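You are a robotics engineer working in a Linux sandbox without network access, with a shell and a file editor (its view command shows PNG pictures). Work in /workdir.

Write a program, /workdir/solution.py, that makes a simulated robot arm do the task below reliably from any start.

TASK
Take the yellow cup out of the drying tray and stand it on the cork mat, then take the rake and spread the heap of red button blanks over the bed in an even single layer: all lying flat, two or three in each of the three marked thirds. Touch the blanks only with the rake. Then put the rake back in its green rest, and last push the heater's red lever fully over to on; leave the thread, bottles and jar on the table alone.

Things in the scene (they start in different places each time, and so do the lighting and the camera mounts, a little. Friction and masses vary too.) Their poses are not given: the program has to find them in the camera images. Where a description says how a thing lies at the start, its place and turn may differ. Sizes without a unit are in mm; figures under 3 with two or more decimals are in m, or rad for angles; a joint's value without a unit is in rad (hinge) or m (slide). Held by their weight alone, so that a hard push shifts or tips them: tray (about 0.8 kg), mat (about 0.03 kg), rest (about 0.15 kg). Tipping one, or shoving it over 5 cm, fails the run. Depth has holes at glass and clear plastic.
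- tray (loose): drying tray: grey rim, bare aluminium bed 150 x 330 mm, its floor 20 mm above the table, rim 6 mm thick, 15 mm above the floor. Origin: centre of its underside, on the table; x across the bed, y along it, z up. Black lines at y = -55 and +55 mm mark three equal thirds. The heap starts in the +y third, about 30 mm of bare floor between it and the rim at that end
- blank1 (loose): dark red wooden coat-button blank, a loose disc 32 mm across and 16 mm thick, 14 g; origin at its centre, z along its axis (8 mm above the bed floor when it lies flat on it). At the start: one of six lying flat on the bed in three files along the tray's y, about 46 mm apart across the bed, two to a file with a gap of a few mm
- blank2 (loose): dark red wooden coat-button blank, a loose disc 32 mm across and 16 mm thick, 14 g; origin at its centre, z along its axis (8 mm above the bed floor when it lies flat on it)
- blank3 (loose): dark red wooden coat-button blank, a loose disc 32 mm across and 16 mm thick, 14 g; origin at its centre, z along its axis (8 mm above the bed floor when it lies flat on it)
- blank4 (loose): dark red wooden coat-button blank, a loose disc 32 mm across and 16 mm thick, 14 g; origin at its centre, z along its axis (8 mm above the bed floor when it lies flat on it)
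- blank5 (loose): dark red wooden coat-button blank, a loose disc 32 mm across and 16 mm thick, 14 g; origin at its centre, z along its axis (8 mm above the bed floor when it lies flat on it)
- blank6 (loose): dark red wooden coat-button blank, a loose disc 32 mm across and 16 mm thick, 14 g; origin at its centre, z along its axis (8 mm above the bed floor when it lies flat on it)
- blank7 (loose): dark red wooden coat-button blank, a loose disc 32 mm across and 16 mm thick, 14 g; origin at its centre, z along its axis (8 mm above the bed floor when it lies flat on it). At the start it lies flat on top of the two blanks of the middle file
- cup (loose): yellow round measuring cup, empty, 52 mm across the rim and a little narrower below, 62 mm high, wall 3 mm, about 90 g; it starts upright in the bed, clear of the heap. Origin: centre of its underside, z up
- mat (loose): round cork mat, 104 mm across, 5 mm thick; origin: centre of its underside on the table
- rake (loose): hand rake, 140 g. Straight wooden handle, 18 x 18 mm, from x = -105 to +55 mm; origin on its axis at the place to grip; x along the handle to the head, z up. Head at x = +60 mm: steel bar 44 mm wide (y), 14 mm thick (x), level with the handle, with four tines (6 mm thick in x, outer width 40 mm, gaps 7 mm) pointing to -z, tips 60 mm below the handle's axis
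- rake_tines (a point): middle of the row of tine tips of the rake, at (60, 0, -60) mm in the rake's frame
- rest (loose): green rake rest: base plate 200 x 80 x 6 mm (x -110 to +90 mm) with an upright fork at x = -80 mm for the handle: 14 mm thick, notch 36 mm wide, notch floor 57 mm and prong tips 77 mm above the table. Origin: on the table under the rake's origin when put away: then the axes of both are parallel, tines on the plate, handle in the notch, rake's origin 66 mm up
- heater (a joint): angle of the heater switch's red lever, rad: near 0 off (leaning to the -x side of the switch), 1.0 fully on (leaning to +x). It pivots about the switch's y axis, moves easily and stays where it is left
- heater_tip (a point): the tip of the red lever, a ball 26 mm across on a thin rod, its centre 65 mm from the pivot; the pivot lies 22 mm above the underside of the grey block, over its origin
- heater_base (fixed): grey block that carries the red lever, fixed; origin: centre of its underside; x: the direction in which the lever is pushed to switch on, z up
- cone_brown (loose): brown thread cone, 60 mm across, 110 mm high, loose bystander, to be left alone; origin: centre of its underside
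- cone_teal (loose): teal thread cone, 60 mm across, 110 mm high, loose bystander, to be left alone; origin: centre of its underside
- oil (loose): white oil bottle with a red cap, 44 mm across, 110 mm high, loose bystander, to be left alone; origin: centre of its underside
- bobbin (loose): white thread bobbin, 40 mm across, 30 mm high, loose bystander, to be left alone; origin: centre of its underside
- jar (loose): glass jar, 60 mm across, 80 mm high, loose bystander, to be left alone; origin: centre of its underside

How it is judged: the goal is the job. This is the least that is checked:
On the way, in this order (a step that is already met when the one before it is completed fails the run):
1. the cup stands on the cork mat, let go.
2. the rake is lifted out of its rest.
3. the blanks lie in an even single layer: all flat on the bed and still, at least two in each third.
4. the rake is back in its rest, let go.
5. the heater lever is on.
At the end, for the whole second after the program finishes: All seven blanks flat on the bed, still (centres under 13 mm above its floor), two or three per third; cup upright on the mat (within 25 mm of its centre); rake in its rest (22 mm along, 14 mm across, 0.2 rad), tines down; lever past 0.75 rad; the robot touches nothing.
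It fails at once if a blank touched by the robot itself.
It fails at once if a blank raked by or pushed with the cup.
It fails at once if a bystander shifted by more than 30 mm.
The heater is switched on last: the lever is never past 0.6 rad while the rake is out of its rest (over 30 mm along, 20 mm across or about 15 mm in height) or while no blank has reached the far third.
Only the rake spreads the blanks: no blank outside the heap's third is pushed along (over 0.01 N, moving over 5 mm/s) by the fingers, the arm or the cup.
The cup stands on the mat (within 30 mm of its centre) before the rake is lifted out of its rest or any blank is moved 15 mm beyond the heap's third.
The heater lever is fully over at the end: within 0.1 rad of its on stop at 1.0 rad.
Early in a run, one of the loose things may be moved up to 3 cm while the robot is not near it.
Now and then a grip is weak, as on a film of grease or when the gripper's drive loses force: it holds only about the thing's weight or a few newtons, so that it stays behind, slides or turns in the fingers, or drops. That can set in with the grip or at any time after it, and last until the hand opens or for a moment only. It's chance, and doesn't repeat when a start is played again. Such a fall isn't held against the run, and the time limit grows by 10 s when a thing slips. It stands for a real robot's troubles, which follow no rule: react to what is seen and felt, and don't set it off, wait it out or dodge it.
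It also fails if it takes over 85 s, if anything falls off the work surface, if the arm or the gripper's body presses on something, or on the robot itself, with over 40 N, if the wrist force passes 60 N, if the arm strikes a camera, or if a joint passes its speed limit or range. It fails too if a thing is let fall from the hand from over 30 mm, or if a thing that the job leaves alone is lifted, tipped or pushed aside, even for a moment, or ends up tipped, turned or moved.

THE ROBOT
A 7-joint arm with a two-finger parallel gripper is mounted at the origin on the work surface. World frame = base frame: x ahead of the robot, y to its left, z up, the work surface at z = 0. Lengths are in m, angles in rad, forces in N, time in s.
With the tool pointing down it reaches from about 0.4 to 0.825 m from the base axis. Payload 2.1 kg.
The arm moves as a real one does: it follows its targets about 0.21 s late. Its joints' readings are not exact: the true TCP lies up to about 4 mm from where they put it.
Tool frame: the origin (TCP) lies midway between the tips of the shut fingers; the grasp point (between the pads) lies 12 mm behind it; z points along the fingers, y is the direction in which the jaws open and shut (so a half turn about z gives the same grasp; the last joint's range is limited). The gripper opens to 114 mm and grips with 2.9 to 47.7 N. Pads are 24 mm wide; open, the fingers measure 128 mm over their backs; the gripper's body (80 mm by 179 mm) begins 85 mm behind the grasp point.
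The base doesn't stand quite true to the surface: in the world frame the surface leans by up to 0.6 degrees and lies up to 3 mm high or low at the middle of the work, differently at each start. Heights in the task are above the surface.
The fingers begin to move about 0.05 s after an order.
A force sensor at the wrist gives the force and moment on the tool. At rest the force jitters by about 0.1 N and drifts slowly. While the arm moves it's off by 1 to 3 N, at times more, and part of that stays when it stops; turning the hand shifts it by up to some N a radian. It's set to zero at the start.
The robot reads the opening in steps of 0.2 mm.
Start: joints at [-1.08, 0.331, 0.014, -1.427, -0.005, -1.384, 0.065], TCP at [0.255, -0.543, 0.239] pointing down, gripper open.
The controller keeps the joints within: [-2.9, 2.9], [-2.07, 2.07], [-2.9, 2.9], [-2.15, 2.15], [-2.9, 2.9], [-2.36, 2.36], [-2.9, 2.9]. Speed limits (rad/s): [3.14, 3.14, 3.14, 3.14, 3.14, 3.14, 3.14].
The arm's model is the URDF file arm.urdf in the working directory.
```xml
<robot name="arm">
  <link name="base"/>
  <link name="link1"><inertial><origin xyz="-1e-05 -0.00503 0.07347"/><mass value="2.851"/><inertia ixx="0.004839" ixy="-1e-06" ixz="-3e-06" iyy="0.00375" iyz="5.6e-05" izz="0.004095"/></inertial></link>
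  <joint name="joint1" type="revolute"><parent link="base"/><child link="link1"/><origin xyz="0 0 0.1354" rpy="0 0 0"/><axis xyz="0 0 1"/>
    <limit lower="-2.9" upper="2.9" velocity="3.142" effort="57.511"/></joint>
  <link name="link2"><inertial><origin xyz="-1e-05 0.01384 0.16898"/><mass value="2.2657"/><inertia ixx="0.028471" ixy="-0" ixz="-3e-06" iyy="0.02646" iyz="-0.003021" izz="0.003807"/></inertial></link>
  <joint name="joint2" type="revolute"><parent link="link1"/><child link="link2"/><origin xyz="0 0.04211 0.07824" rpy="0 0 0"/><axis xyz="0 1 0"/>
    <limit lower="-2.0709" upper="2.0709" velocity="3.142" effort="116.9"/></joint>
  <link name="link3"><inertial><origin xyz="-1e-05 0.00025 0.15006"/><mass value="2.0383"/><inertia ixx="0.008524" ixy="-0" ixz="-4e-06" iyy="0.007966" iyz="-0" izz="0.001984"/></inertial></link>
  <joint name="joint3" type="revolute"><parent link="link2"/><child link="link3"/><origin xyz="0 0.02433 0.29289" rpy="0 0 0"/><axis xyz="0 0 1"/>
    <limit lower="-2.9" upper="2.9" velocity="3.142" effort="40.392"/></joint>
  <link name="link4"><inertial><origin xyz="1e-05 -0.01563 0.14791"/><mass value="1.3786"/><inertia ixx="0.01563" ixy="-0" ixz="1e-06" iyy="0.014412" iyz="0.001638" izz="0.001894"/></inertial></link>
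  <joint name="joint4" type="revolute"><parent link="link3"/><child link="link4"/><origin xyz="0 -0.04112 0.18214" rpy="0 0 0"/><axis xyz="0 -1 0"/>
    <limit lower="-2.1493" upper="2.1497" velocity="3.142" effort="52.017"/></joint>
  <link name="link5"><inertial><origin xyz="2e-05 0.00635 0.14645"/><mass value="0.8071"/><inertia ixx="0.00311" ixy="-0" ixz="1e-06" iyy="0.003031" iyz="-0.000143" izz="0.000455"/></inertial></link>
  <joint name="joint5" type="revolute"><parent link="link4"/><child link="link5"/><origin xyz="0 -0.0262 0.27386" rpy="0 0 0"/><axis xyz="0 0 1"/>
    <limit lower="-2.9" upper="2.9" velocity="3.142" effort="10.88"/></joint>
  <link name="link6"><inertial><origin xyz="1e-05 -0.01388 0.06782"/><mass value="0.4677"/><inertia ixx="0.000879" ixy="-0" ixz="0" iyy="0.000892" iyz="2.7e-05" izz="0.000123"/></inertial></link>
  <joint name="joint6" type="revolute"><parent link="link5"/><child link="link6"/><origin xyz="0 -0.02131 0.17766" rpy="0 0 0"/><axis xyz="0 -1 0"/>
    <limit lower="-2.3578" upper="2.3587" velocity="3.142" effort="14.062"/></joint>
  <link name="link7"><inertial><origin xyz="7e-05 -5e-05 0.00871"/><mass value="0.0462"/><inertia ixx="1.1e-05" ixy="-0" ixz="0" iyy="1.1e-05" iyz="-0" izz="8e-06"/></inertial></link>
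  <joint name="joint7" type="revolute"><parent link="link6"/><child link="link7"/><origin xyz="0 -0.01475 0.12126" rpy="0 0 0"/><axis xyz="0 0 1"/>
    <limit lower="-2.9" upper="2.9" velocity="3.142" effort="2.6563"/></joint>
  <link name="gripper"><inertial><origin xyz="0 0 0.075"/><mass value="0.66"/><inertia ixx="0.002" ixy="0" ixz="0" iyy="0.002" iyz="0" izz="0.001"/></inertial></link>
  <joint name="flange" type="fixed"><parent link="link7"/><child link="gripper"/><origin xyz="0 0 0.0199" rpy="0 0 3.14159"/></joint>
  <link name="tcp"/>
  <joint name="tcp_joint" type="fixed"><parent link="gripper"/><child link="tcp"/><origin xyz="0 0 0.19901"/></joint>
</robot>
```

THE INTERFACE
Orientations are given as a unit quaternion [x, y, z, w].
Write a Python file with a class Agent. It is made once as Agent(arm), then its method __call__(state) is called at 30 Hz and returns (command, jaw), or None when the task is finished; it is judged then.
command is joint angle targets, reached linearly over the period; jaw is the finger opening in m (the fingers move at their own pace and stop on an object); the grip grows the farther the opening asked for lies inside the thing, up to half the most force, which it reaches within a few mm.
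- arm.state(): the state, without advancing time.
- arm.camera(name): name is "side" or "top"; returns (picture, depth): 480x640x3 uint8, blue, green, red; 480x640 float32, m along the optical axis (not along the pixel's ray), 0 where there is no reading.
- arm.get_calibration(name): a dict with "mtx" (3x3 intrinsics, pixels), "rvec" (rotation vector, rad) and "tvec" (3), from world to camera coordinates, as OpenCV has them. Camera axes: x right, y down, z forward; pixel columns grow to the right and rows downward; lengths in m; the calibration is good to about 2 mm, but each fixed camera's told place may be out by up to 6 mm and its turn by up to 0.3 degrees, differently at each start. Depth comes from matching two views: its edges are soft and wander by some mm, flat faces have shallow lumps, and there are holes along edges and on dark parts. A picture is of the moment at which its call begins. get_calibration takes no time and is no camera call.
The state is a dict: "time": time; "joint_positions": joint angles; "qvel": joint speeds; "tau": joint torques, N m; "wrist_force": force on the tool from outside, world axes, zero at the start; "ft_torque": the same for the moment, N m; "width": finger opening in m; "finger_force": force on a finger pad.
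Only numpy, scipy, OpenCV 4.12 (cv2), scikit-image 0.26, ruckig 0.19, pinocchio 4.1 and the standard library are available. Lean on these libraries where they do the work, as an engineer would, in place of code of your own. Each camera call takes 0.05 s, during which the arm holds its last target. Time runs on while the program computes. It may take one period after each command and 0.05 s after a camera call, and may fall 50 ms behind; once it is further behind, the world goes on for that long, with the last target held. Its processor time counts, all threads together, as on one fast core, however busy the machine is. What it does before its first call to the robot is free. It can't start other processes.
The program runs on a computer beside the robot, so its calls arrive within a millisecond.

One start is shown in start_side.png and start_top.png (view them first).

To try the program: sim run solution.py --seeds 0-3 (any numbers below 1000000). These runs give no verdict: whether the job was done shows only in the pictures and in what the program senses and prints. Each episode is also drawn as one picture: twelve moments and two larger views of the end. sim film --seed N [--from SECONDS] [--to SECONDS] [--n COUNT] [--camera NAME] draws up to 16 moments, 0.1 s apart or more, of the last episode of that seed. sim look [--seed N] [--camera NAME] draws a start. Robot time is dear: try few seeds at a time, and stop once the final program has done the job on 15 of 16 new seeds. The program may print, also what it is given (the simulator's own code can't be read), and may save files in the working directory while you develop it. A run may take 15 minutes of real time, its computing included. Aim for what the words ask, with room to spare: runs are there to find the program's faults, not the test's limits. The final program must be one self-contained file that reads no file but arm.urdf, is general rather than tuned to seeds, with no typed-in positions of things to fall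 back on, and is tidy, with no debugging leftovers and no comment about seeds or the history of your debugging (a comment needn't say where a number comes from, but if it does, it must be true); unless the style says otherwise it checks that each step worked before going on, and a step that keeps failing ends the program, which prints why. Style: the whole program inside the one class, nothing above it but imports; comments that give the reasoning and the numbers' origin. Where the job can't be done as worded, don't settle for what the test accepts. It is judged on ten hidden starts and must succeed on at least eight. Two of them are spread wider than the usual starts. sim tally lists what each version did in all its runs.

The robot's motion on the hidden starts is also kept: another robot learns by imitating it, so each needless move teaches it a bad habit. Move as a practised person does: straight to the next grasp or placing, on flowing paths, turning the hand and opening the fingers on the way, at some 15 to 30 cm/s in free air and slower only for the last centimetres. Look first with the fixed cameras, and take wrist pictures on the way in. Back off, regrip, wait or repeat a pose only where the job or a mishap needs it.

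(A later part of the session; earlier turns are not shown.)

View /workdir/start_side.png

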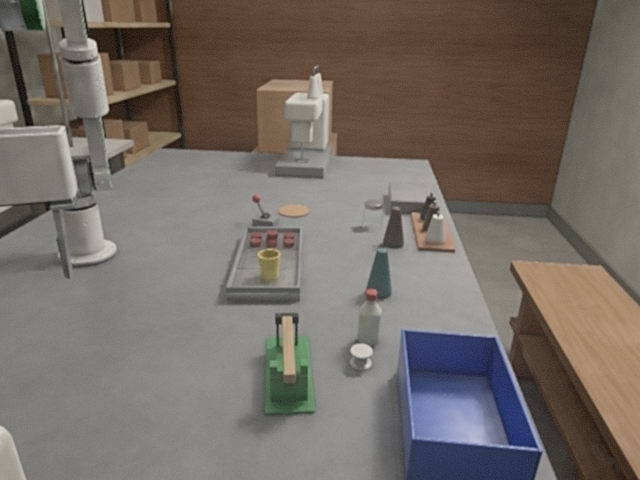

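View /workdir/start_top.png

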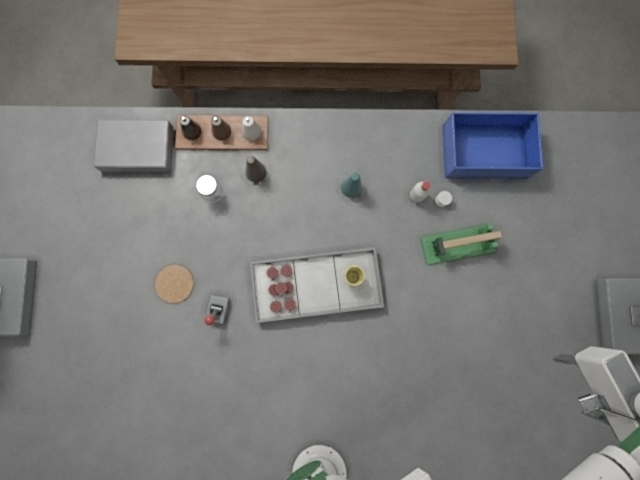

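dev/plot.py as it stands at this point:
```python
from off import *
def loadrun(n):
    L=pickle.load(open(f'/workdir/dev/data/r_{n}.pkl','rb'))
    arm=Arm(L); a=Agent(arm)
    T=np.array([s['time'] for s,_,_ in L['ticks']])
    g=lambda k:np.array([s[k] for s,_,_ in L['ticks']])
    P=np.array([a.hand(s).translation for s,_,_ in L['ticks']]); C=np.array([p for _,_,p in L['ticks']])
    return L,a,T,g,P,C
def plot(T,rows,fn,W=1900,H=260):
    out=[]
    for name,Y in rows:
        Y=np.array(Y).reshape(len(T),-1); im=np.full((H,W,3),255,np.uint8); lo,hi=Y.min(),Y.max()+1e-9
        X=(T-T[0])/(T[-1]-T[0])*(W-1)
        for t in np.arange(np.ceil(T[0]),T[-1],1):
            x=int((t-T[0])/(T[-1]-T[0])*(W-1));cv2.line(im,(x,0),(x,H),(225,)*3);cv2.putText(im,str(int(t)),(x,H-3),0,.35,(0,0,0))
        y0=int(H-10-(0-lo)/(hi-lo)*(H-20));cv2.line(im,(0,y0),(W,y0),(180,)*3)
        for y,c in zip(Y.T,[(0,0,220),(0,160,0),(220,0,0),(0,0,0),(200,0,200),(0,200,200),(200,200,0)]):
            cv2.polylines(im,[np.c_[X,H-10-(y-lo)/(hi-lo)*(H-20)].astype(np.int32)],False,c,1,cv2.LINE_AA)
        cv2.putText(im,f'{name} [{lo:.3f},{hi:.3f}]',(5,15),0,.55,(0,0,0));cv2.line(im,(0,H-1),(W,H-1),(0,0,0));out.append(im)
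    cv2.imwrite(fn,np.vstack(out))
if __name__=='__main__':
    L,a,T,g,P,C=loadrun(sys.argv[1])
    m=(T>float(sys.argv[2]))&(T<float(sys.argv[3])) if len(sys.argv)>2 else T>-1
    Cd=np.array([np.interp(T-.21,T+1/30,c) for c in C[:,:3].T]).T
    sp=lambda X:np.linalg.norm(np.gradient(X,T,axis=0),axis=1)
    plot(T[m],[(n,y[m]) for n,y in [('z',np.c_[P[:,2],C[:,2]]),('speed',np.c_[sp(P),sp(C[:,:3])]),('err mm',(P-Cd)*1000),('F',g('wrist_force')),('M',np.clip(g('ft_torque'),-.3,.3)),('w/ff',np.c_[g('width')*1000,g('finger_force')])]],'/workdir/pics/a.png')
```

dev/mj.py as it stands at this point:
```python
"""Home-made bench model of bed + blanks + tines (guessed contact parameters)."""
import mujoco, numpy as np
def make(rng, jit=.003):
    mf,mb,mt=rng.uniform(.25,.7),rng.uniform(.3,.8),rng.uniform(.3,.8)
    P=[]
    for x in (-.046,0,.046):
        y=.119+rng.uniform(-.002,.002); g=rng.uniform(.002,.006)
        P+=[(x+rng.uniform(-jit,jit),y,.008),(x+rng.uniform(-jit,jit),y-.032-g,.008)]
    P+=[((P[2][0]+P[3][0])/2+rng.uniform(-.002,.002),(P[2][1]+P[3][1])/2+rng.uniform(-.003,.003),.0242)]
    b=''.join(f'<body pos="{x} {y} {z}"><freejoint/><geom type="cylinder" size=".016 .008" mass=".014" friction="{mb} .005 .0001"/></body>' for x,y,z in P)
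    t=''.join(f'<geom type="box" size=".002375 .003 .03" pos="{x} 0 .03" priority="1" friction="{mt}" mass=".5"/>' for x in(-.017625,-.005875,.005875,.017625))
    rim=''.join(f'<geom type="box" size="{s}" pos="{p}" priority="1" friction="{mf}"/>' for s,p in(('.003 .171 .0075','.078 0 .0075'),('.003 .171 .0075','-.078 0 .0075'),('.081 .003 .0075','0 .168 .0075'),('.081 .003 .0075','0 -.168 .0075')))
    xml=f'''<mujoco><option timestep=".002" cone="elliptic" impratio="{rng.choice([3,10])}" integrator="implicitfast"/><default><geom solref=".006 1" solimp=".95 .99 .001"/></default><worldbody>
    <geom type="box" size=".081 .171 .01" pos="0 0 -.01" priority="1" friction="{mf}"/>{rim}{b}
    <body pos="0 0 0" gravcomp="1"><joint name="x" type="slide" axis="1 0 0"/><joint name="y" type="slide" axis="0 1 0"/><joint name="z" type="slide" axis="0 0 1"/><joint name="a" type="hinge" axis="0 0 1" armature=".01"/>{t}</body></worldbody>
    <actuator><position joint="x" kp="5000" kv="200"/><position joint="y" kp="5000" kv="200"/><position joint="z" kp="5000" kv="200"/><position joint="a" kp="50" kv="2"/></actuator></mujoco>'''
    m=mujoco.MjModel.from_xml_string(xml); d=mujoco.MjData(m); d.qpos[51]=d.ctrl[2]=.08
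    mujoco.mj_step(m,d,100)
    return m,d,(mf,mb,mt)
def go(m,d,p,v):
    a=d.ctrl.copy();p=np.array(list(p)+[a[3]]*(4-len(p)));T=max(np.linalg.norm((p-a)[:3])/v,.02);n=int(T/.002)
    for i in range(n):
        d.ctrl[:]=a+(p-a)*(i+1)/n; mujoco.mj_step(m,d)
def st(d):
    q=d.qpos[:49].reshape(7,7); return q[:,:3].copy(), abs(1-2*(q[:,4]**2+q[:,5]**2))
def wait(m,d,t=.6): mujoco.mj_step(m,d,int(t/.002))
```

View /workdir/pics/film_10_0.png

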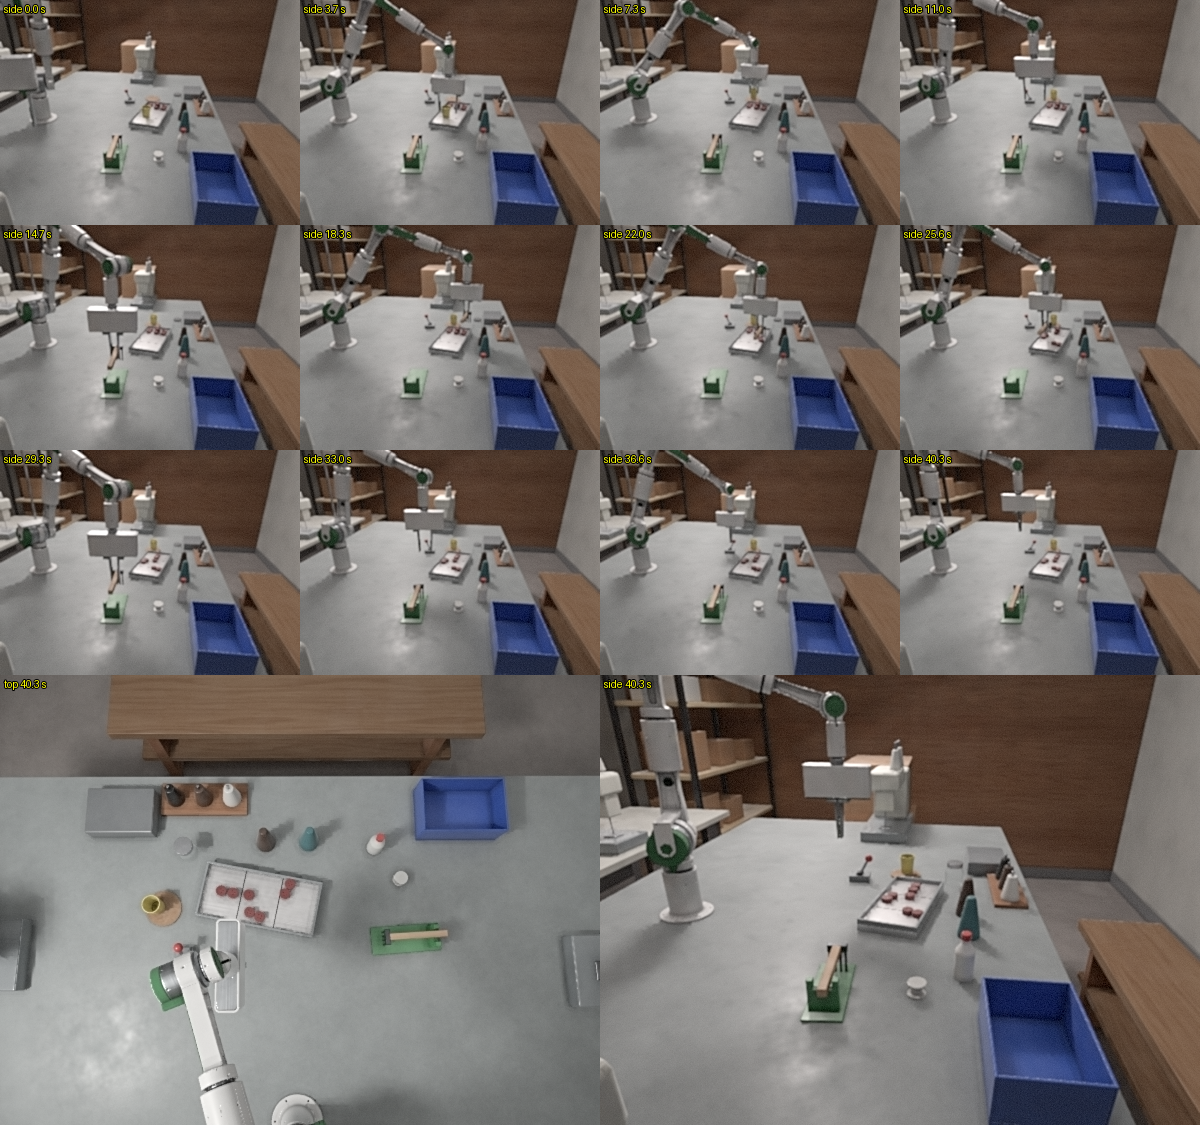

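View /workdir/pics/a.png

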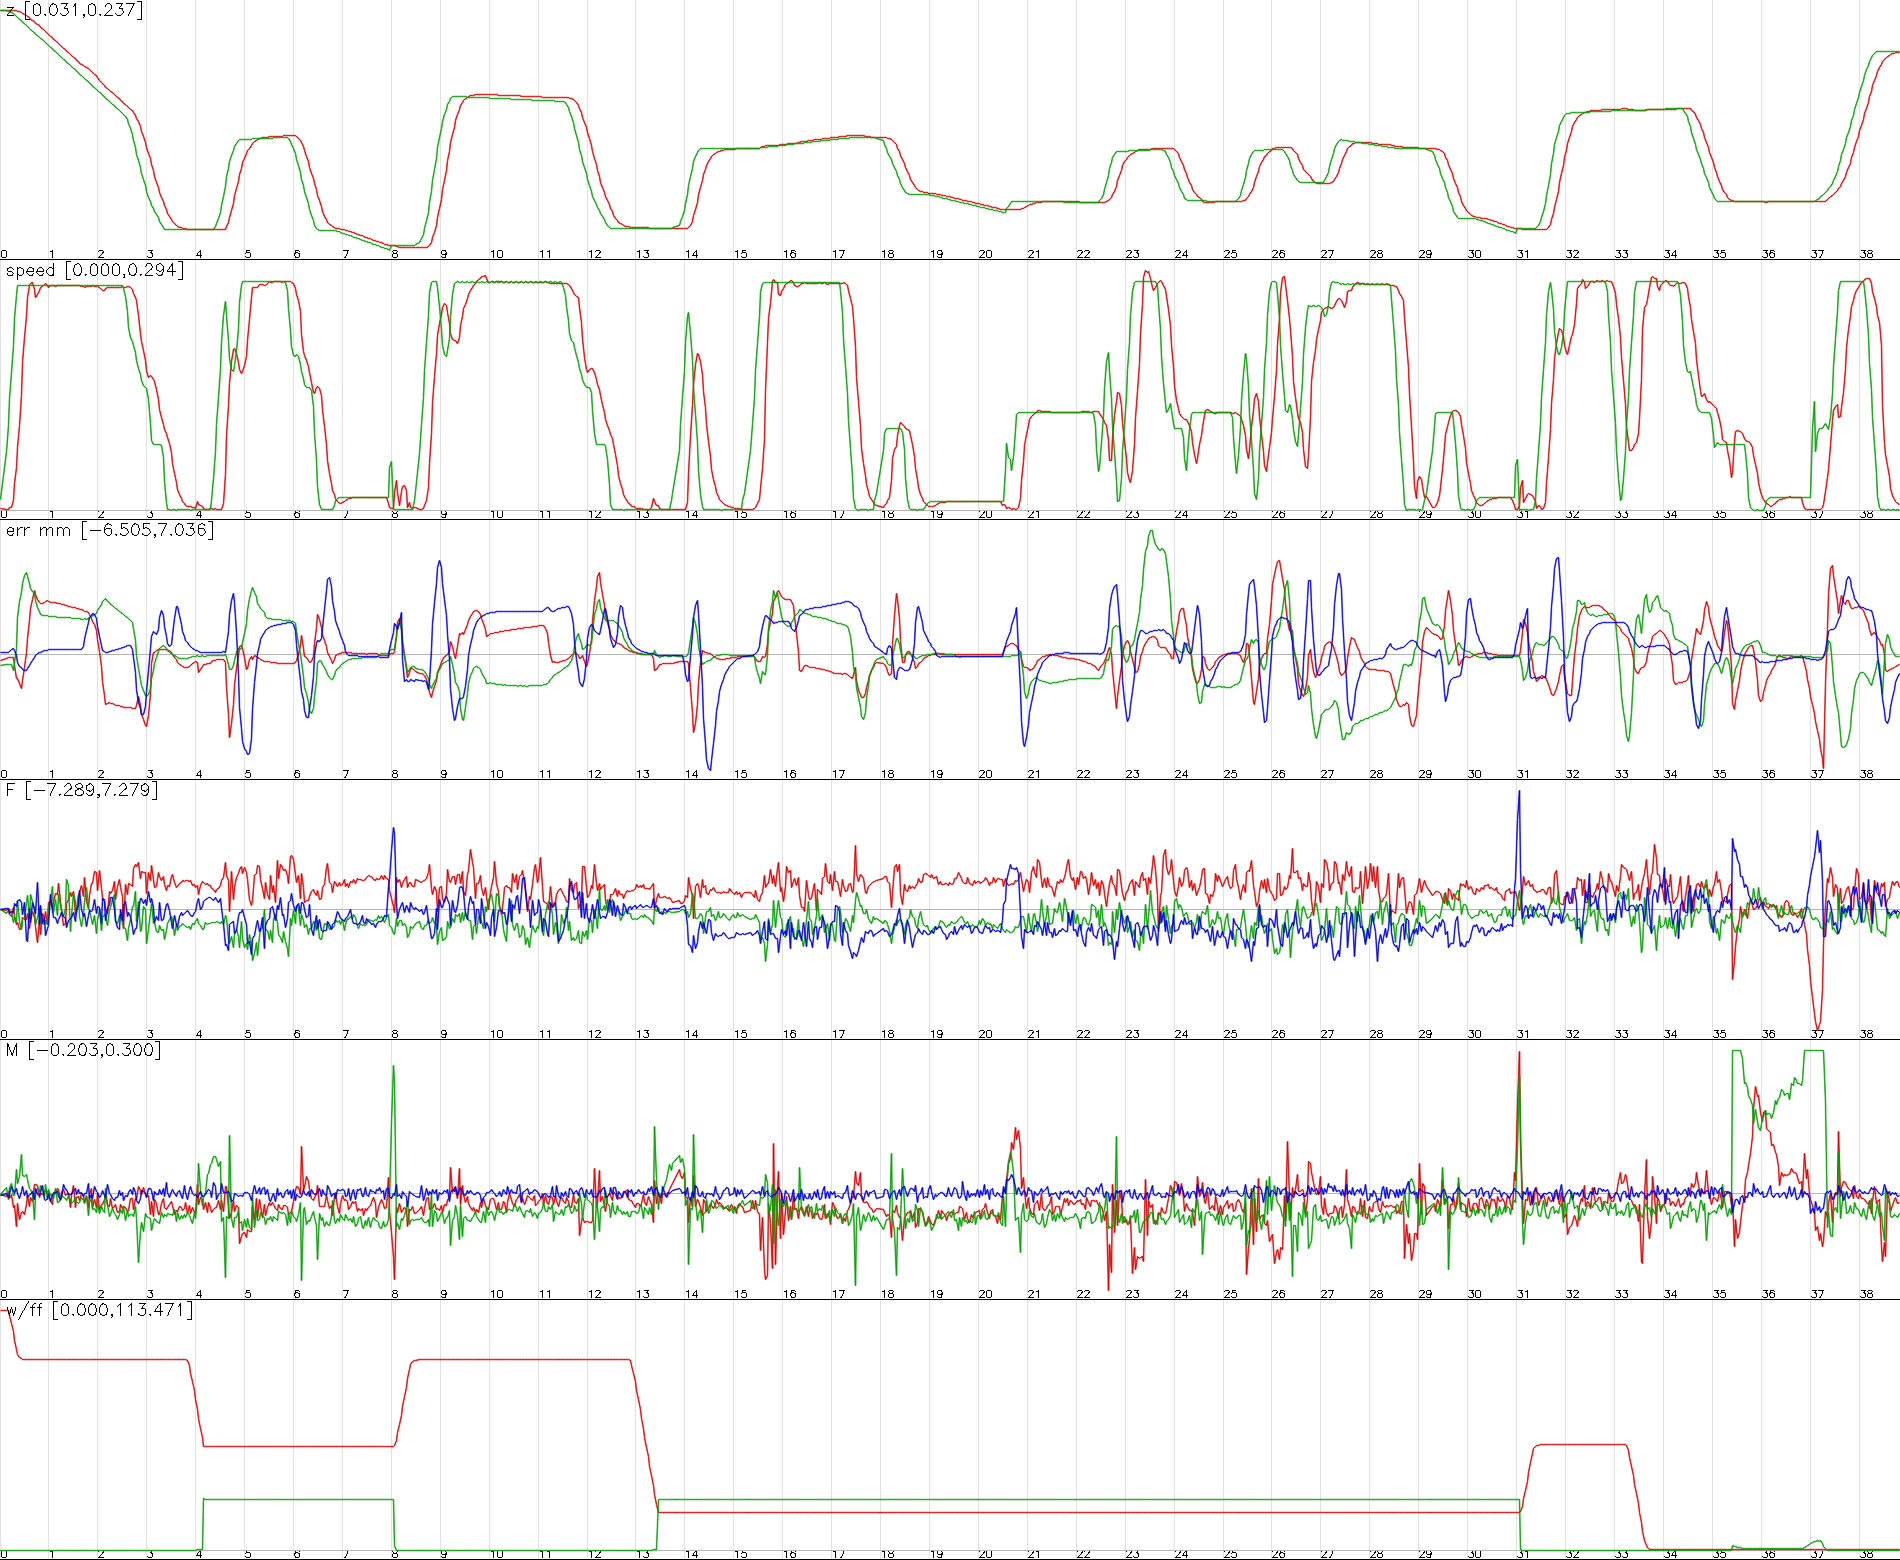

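```bash
cd /workdir; cat > dev/pics.py <<'E'
from plot import *
def views(n):
    L,a,T,g,P,C=loadrun(n); V=[]
    for name,st,r in L['pics']:
        a.arm.d['state']=st; a.arm.d[name]=[r]; V.append((name,st,a.look(name)))
    return L,a,V
if __name__=='__main__':
    L,a,V=views(sys.argv[1]); T=[]
    for i,(name,st,v) in enumerate(V):
        if name=='top':
            c=a.find_cup(v); print(i,round(st['time'],1),'mat',a.find_mat(v),'cup',None if c is None else a.unproject(v.cam,c.middle,.047)[0])
        if st['width']<.03:
            u,w=a.project(v.cam,v.hand.translation)[0].astype(int); u=np.clip(u,100,540);w=np.clip(w,75,405)
            im=cv2.resize(v.picture[w-75:w+75,u-100:u+100],None,fx=3,fy=3,interpolation=cv2.INTER_CUBIC);cv2.putText(im,f"{i} {st['time']:.1f}",(5,20),0,.7,(0,255,255));T.append(im)
    T=T[:12]; T+=[T[0]*0]*(-len(T)%3)
    cv2.imwrite('/workdir/pics/a.png',np.vstack([np.hstack(T[i:i+3]) for i in range(0,len(T),3)]))
E
python3 dev/pics.py e94e; cp pics/a.png pics/b.png; python3 dev/pics.py 2e0f
```

View /workdir/pics/a.png

```text
0 0.0 mat [0.3876 0.3263] cup [0.6308 0.1009]
2 8.6 mat [0.4123 0.315 ] cup [0.389  0.3218]
3 13.9 mat [0.4107 0.316 ] cup [0.3882 0.3275]
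5 15.3 mat [0.4108 0.316 ] cup [0.3885 0.3275]
7 18.6 mat None cup None
9 30.4 mat [0.4108 0.3162] cup [0.3887 0.3274]
11 42.1 mat None cup None
0 0.0 mat [0.5881 0.4096] cup [0.5854 0.0611]
2 8.5 mat [0.5912 0.3921] cup [0.5939 0.406 ]
3 13.8 mat [0.5907 0.3922] cup [0.5949 0.4096]
5 15.2 mat [0.5909 0.3921] cup [0.595  0.4097]
7 17.9 mat [0.5909 0.393 ] cup [0.5952 0.4096]
9 29.1 mat [0.5909 0.3922] cup [0.5949 0.4094]
11 38.9 mat [0.5909 0.3922] cup [0.5951 0.4098]
```

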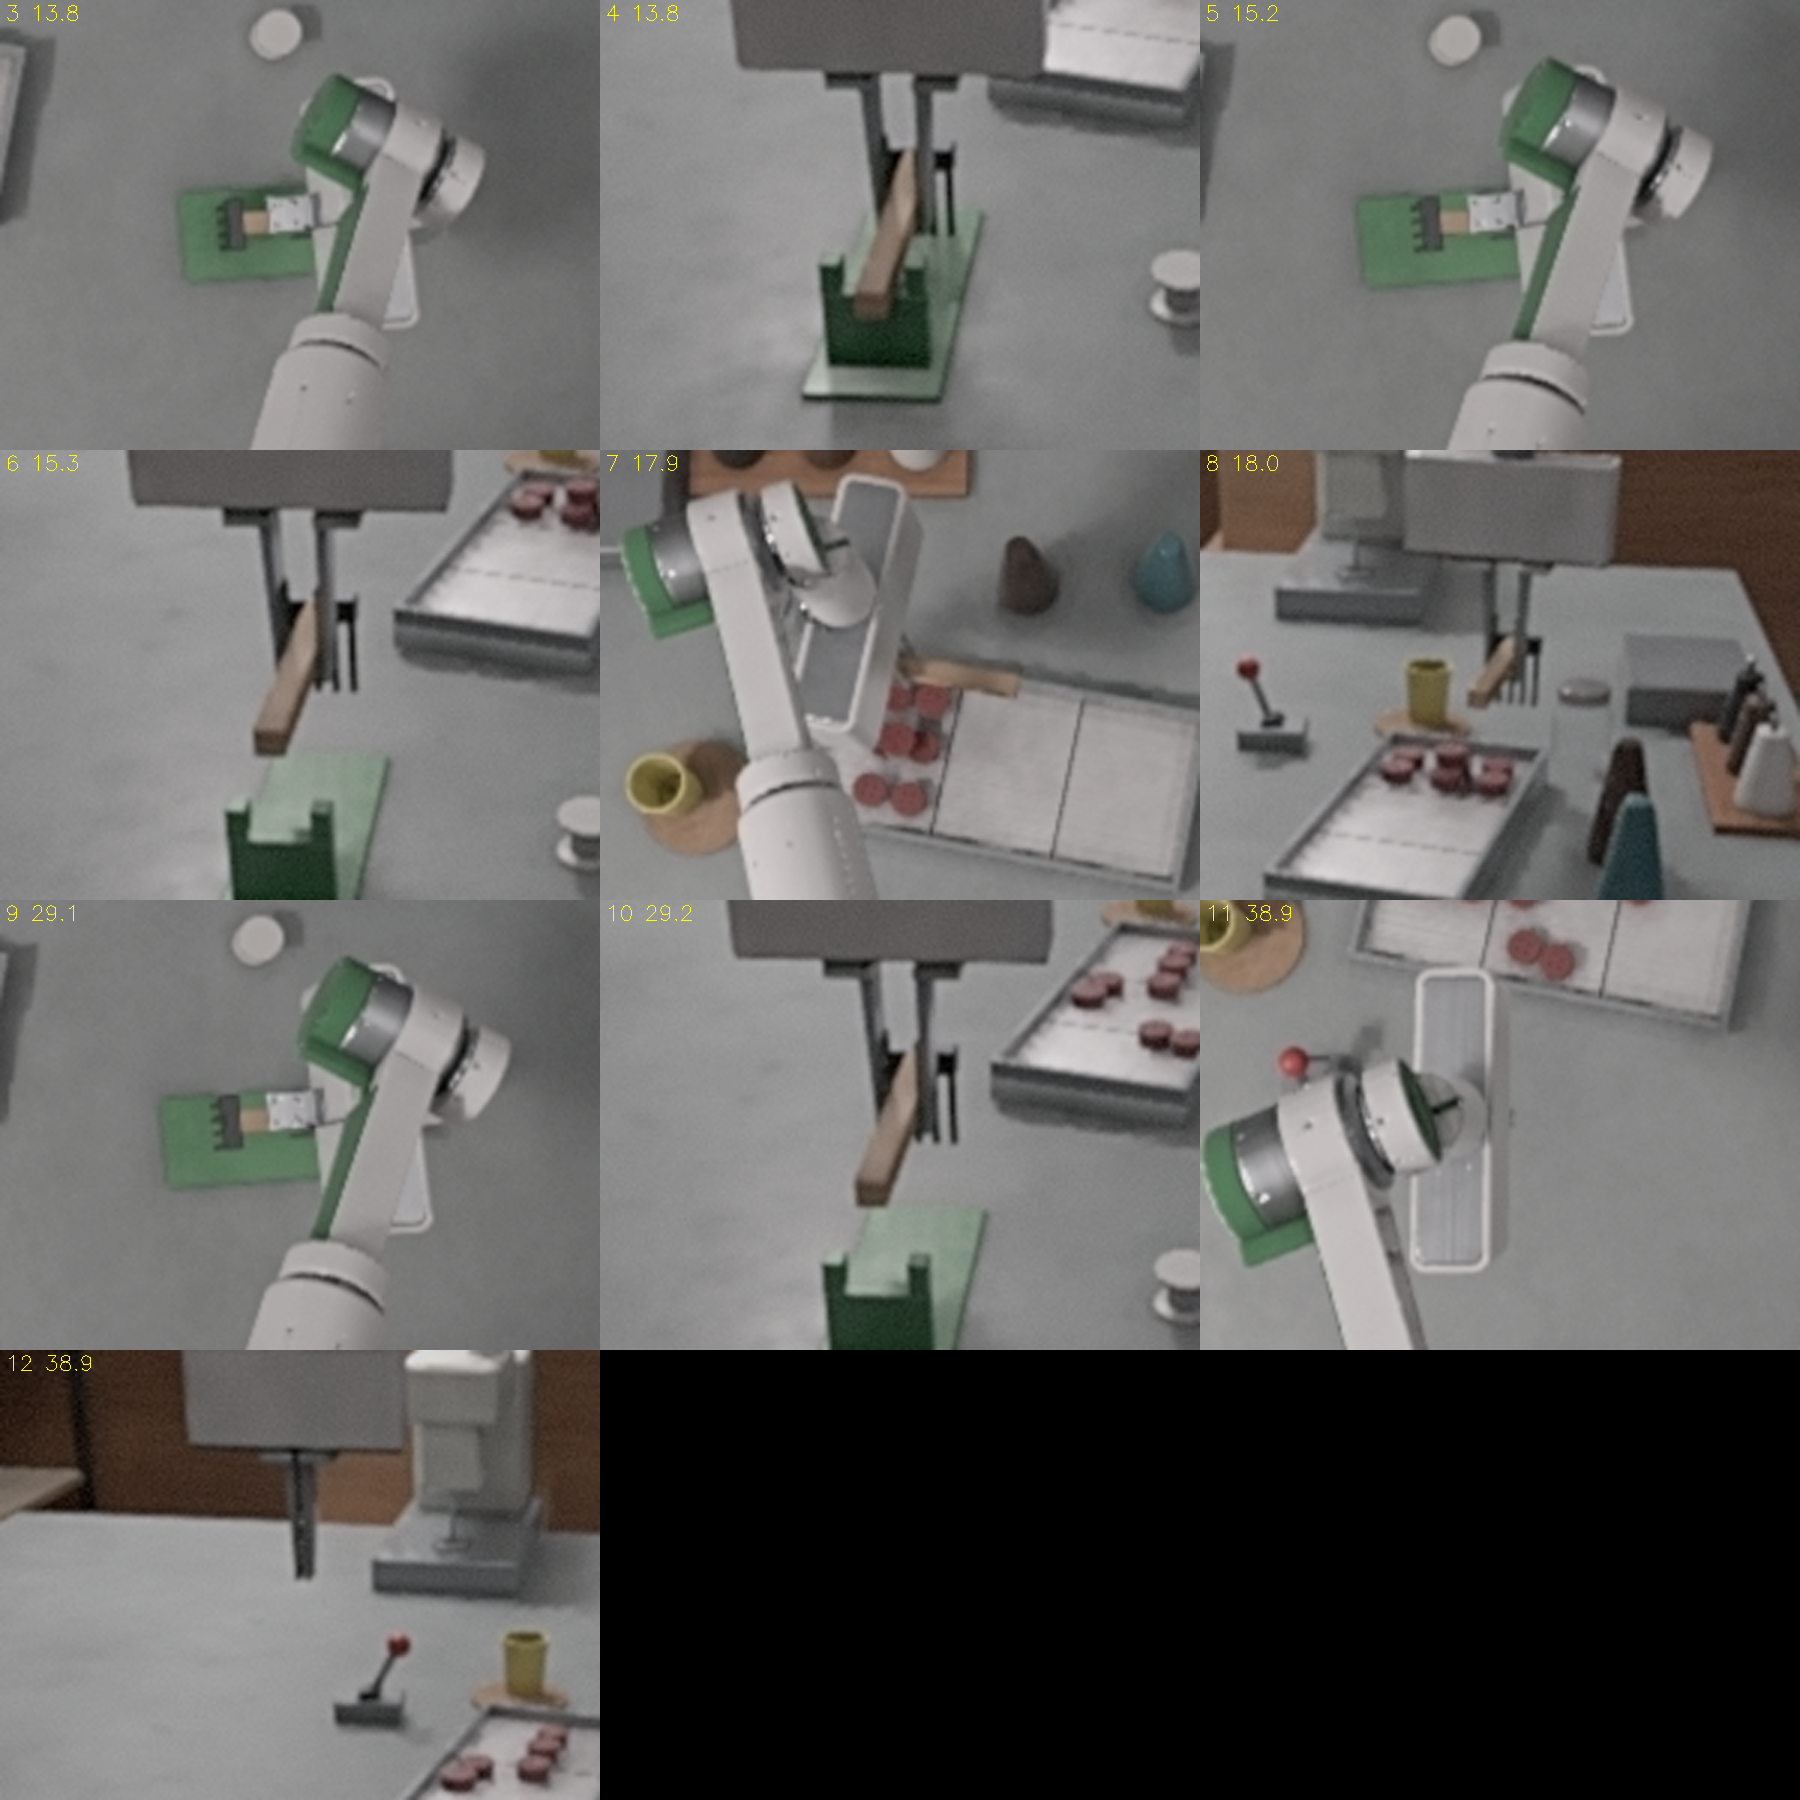

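```bash
cd /workdir/dev; sed -i 's/y=.119+rng.uniform(-.002,.002); g=rng.uniform(.002,.006)/y=.1135+rng.uniform(-.0015,.0015); g=rng.uniform(.001,.004)/' mj.py; cat > mj2.py <<'E'
from mj import *
from multiprocessing import Pool
import itertools
np.set_printoptions(precision=0,suppress=True,linewidth=200)
def run(a):
    seed,beta,tgt,k,xe,T1=a
    rng=np.random.default_rng(seed)
    m,d,mu=make(rng); p,_=st(d); o=p+rng.normal(0,.0006,p.shape); ex=rng.normal(0,.0017)
    lean=[abs(o[i+1,0])-abs(o[i,0]) for i in (0,4)]; i=(0,4)[int(np.argmax(lean))]; lean=max(lean); s=np.sign(o[i,0]); xa=abs(o[i,0])
    dd=np.clip(k*(tgt-lean),0,.012)
    b=s*beta
    P=lambda x,y,z=.005,b=b:(s*x+ex,y,z,b)
    x0=min(xa,.048)
    go(m,d,P(x0,.147,.04,0),.5);go(m,d,P(x0,.147,b=0),.3);go(m,d,P(x0,.133,b=0),.12);go(m,d,P(x0-dd,.133-T1,b=0),.12);go(m,d,P(xe,.02),.12);go(m,d,P(xe,-.064),.12);wait(m,d,.3)
    q,u=st(d); oth=[j for j in range(7) if j not in (i,i+1)]
    return max(q[i,1],q[i+1,1])*1000, np.abs(q-p)[oth].max()*1000, lean*1000, s*q[i,0]*1000,s*q[i+1,0]*1000
with Pool(4) as P:
  for par in [(0,0,0,.047,.03),(.2,0,0,.047,.03),(-.2,0,0,.047,.03),(.2,.004,1.5,.047,.03),(.2,.006,1.5,.047,.03),(.2,.004,2,.047,.02),(0,.004,1.5,.047,.03),(.3,.004,1.5,.047,.03),(.2,.004,1.5,.043,.03),(.2,.004,1.5,.050,.03)]:
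    r=np.array(P.map(run,[(s,*par) for s in range(120)]))
    print(par,'<-70: %.2f  <-60: %.2f'%((r[:,0]<-70).mean(),(r[:,0]<-60).mean()),'others moved>3: %.2f'%(r[:,1]>3).mean(),'fail inward %.2f'%((r[:,0]>-70)&(r[:,4]<r[:,3])).mean(),np.percentile(r[:,3],[5,50,95]))
E
time python3 mj2.py
```

```text
(0, 0, 0, 0.047, 0.03) <-70: 0.88  <-60: 0.89 others moved>3: 0.00 fail inward 0.10 [16. 26. 50.]
(0.2, 0, 0, 0.047, 0.03) <-70: 0.90  <-60: 0.91 others moved>3: 0.00 fail inward 0.07 [17. 50. 59.]
(-0.2, 0, 0, 0.047, 0.03) <-70: 0.65  <-60: 0.78 others moved>3: 0.00 fail inward 0.08 [10. 19. 45.]
(0.2, 0.004, 1.5, 0.047, 0.03) <-70: 0.97  <-60: 0.98 others moved>3: 0.01 fail inward 0.00 [17. 29. 59.]
(0.2, 0.006, 1.5, 0.047, 0.03) <-70: 0.95  <-60: 0.99 others moved>3: 0.03 fail inward 0.00 [12. 26. 55.]
(0.2, 0.004, 2, 0.047, 0.02) <-70: 0.97  <-60: 0.98 others moved>3: 0.03 fail inward 0.00 [16. 28. 59.]
(0, 0.004, 1.5, 0.047, 0.03) <-70: 0.97  <-60: 0.98 others moved>3: 0.01 fail inward 0.00 [16. 25. 50.]
(0.3, 0.004, 1.5, 0.047, 0.03) <-70: 0.97  <-60: 0.98 others moved>3: 0.00 fail inward 0.00 [13. 52. 59.]
(0.2, 0.004, 1.5, 0.043, 0.03) <-70: 1.00  <-60: 1.00 others moved>3: 0.01 fail inward 0.00 [27. 28. 59.]
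(0.2, 0.004, 1.5, 0.05, 0.03) <-70: 0.84  <-60: 0.89 others moved>3: 0.00 fail inward 0.03 [13. 51. 59.]

real	0m50.477s
user	3m7.286s
sys	0m0.192s
```

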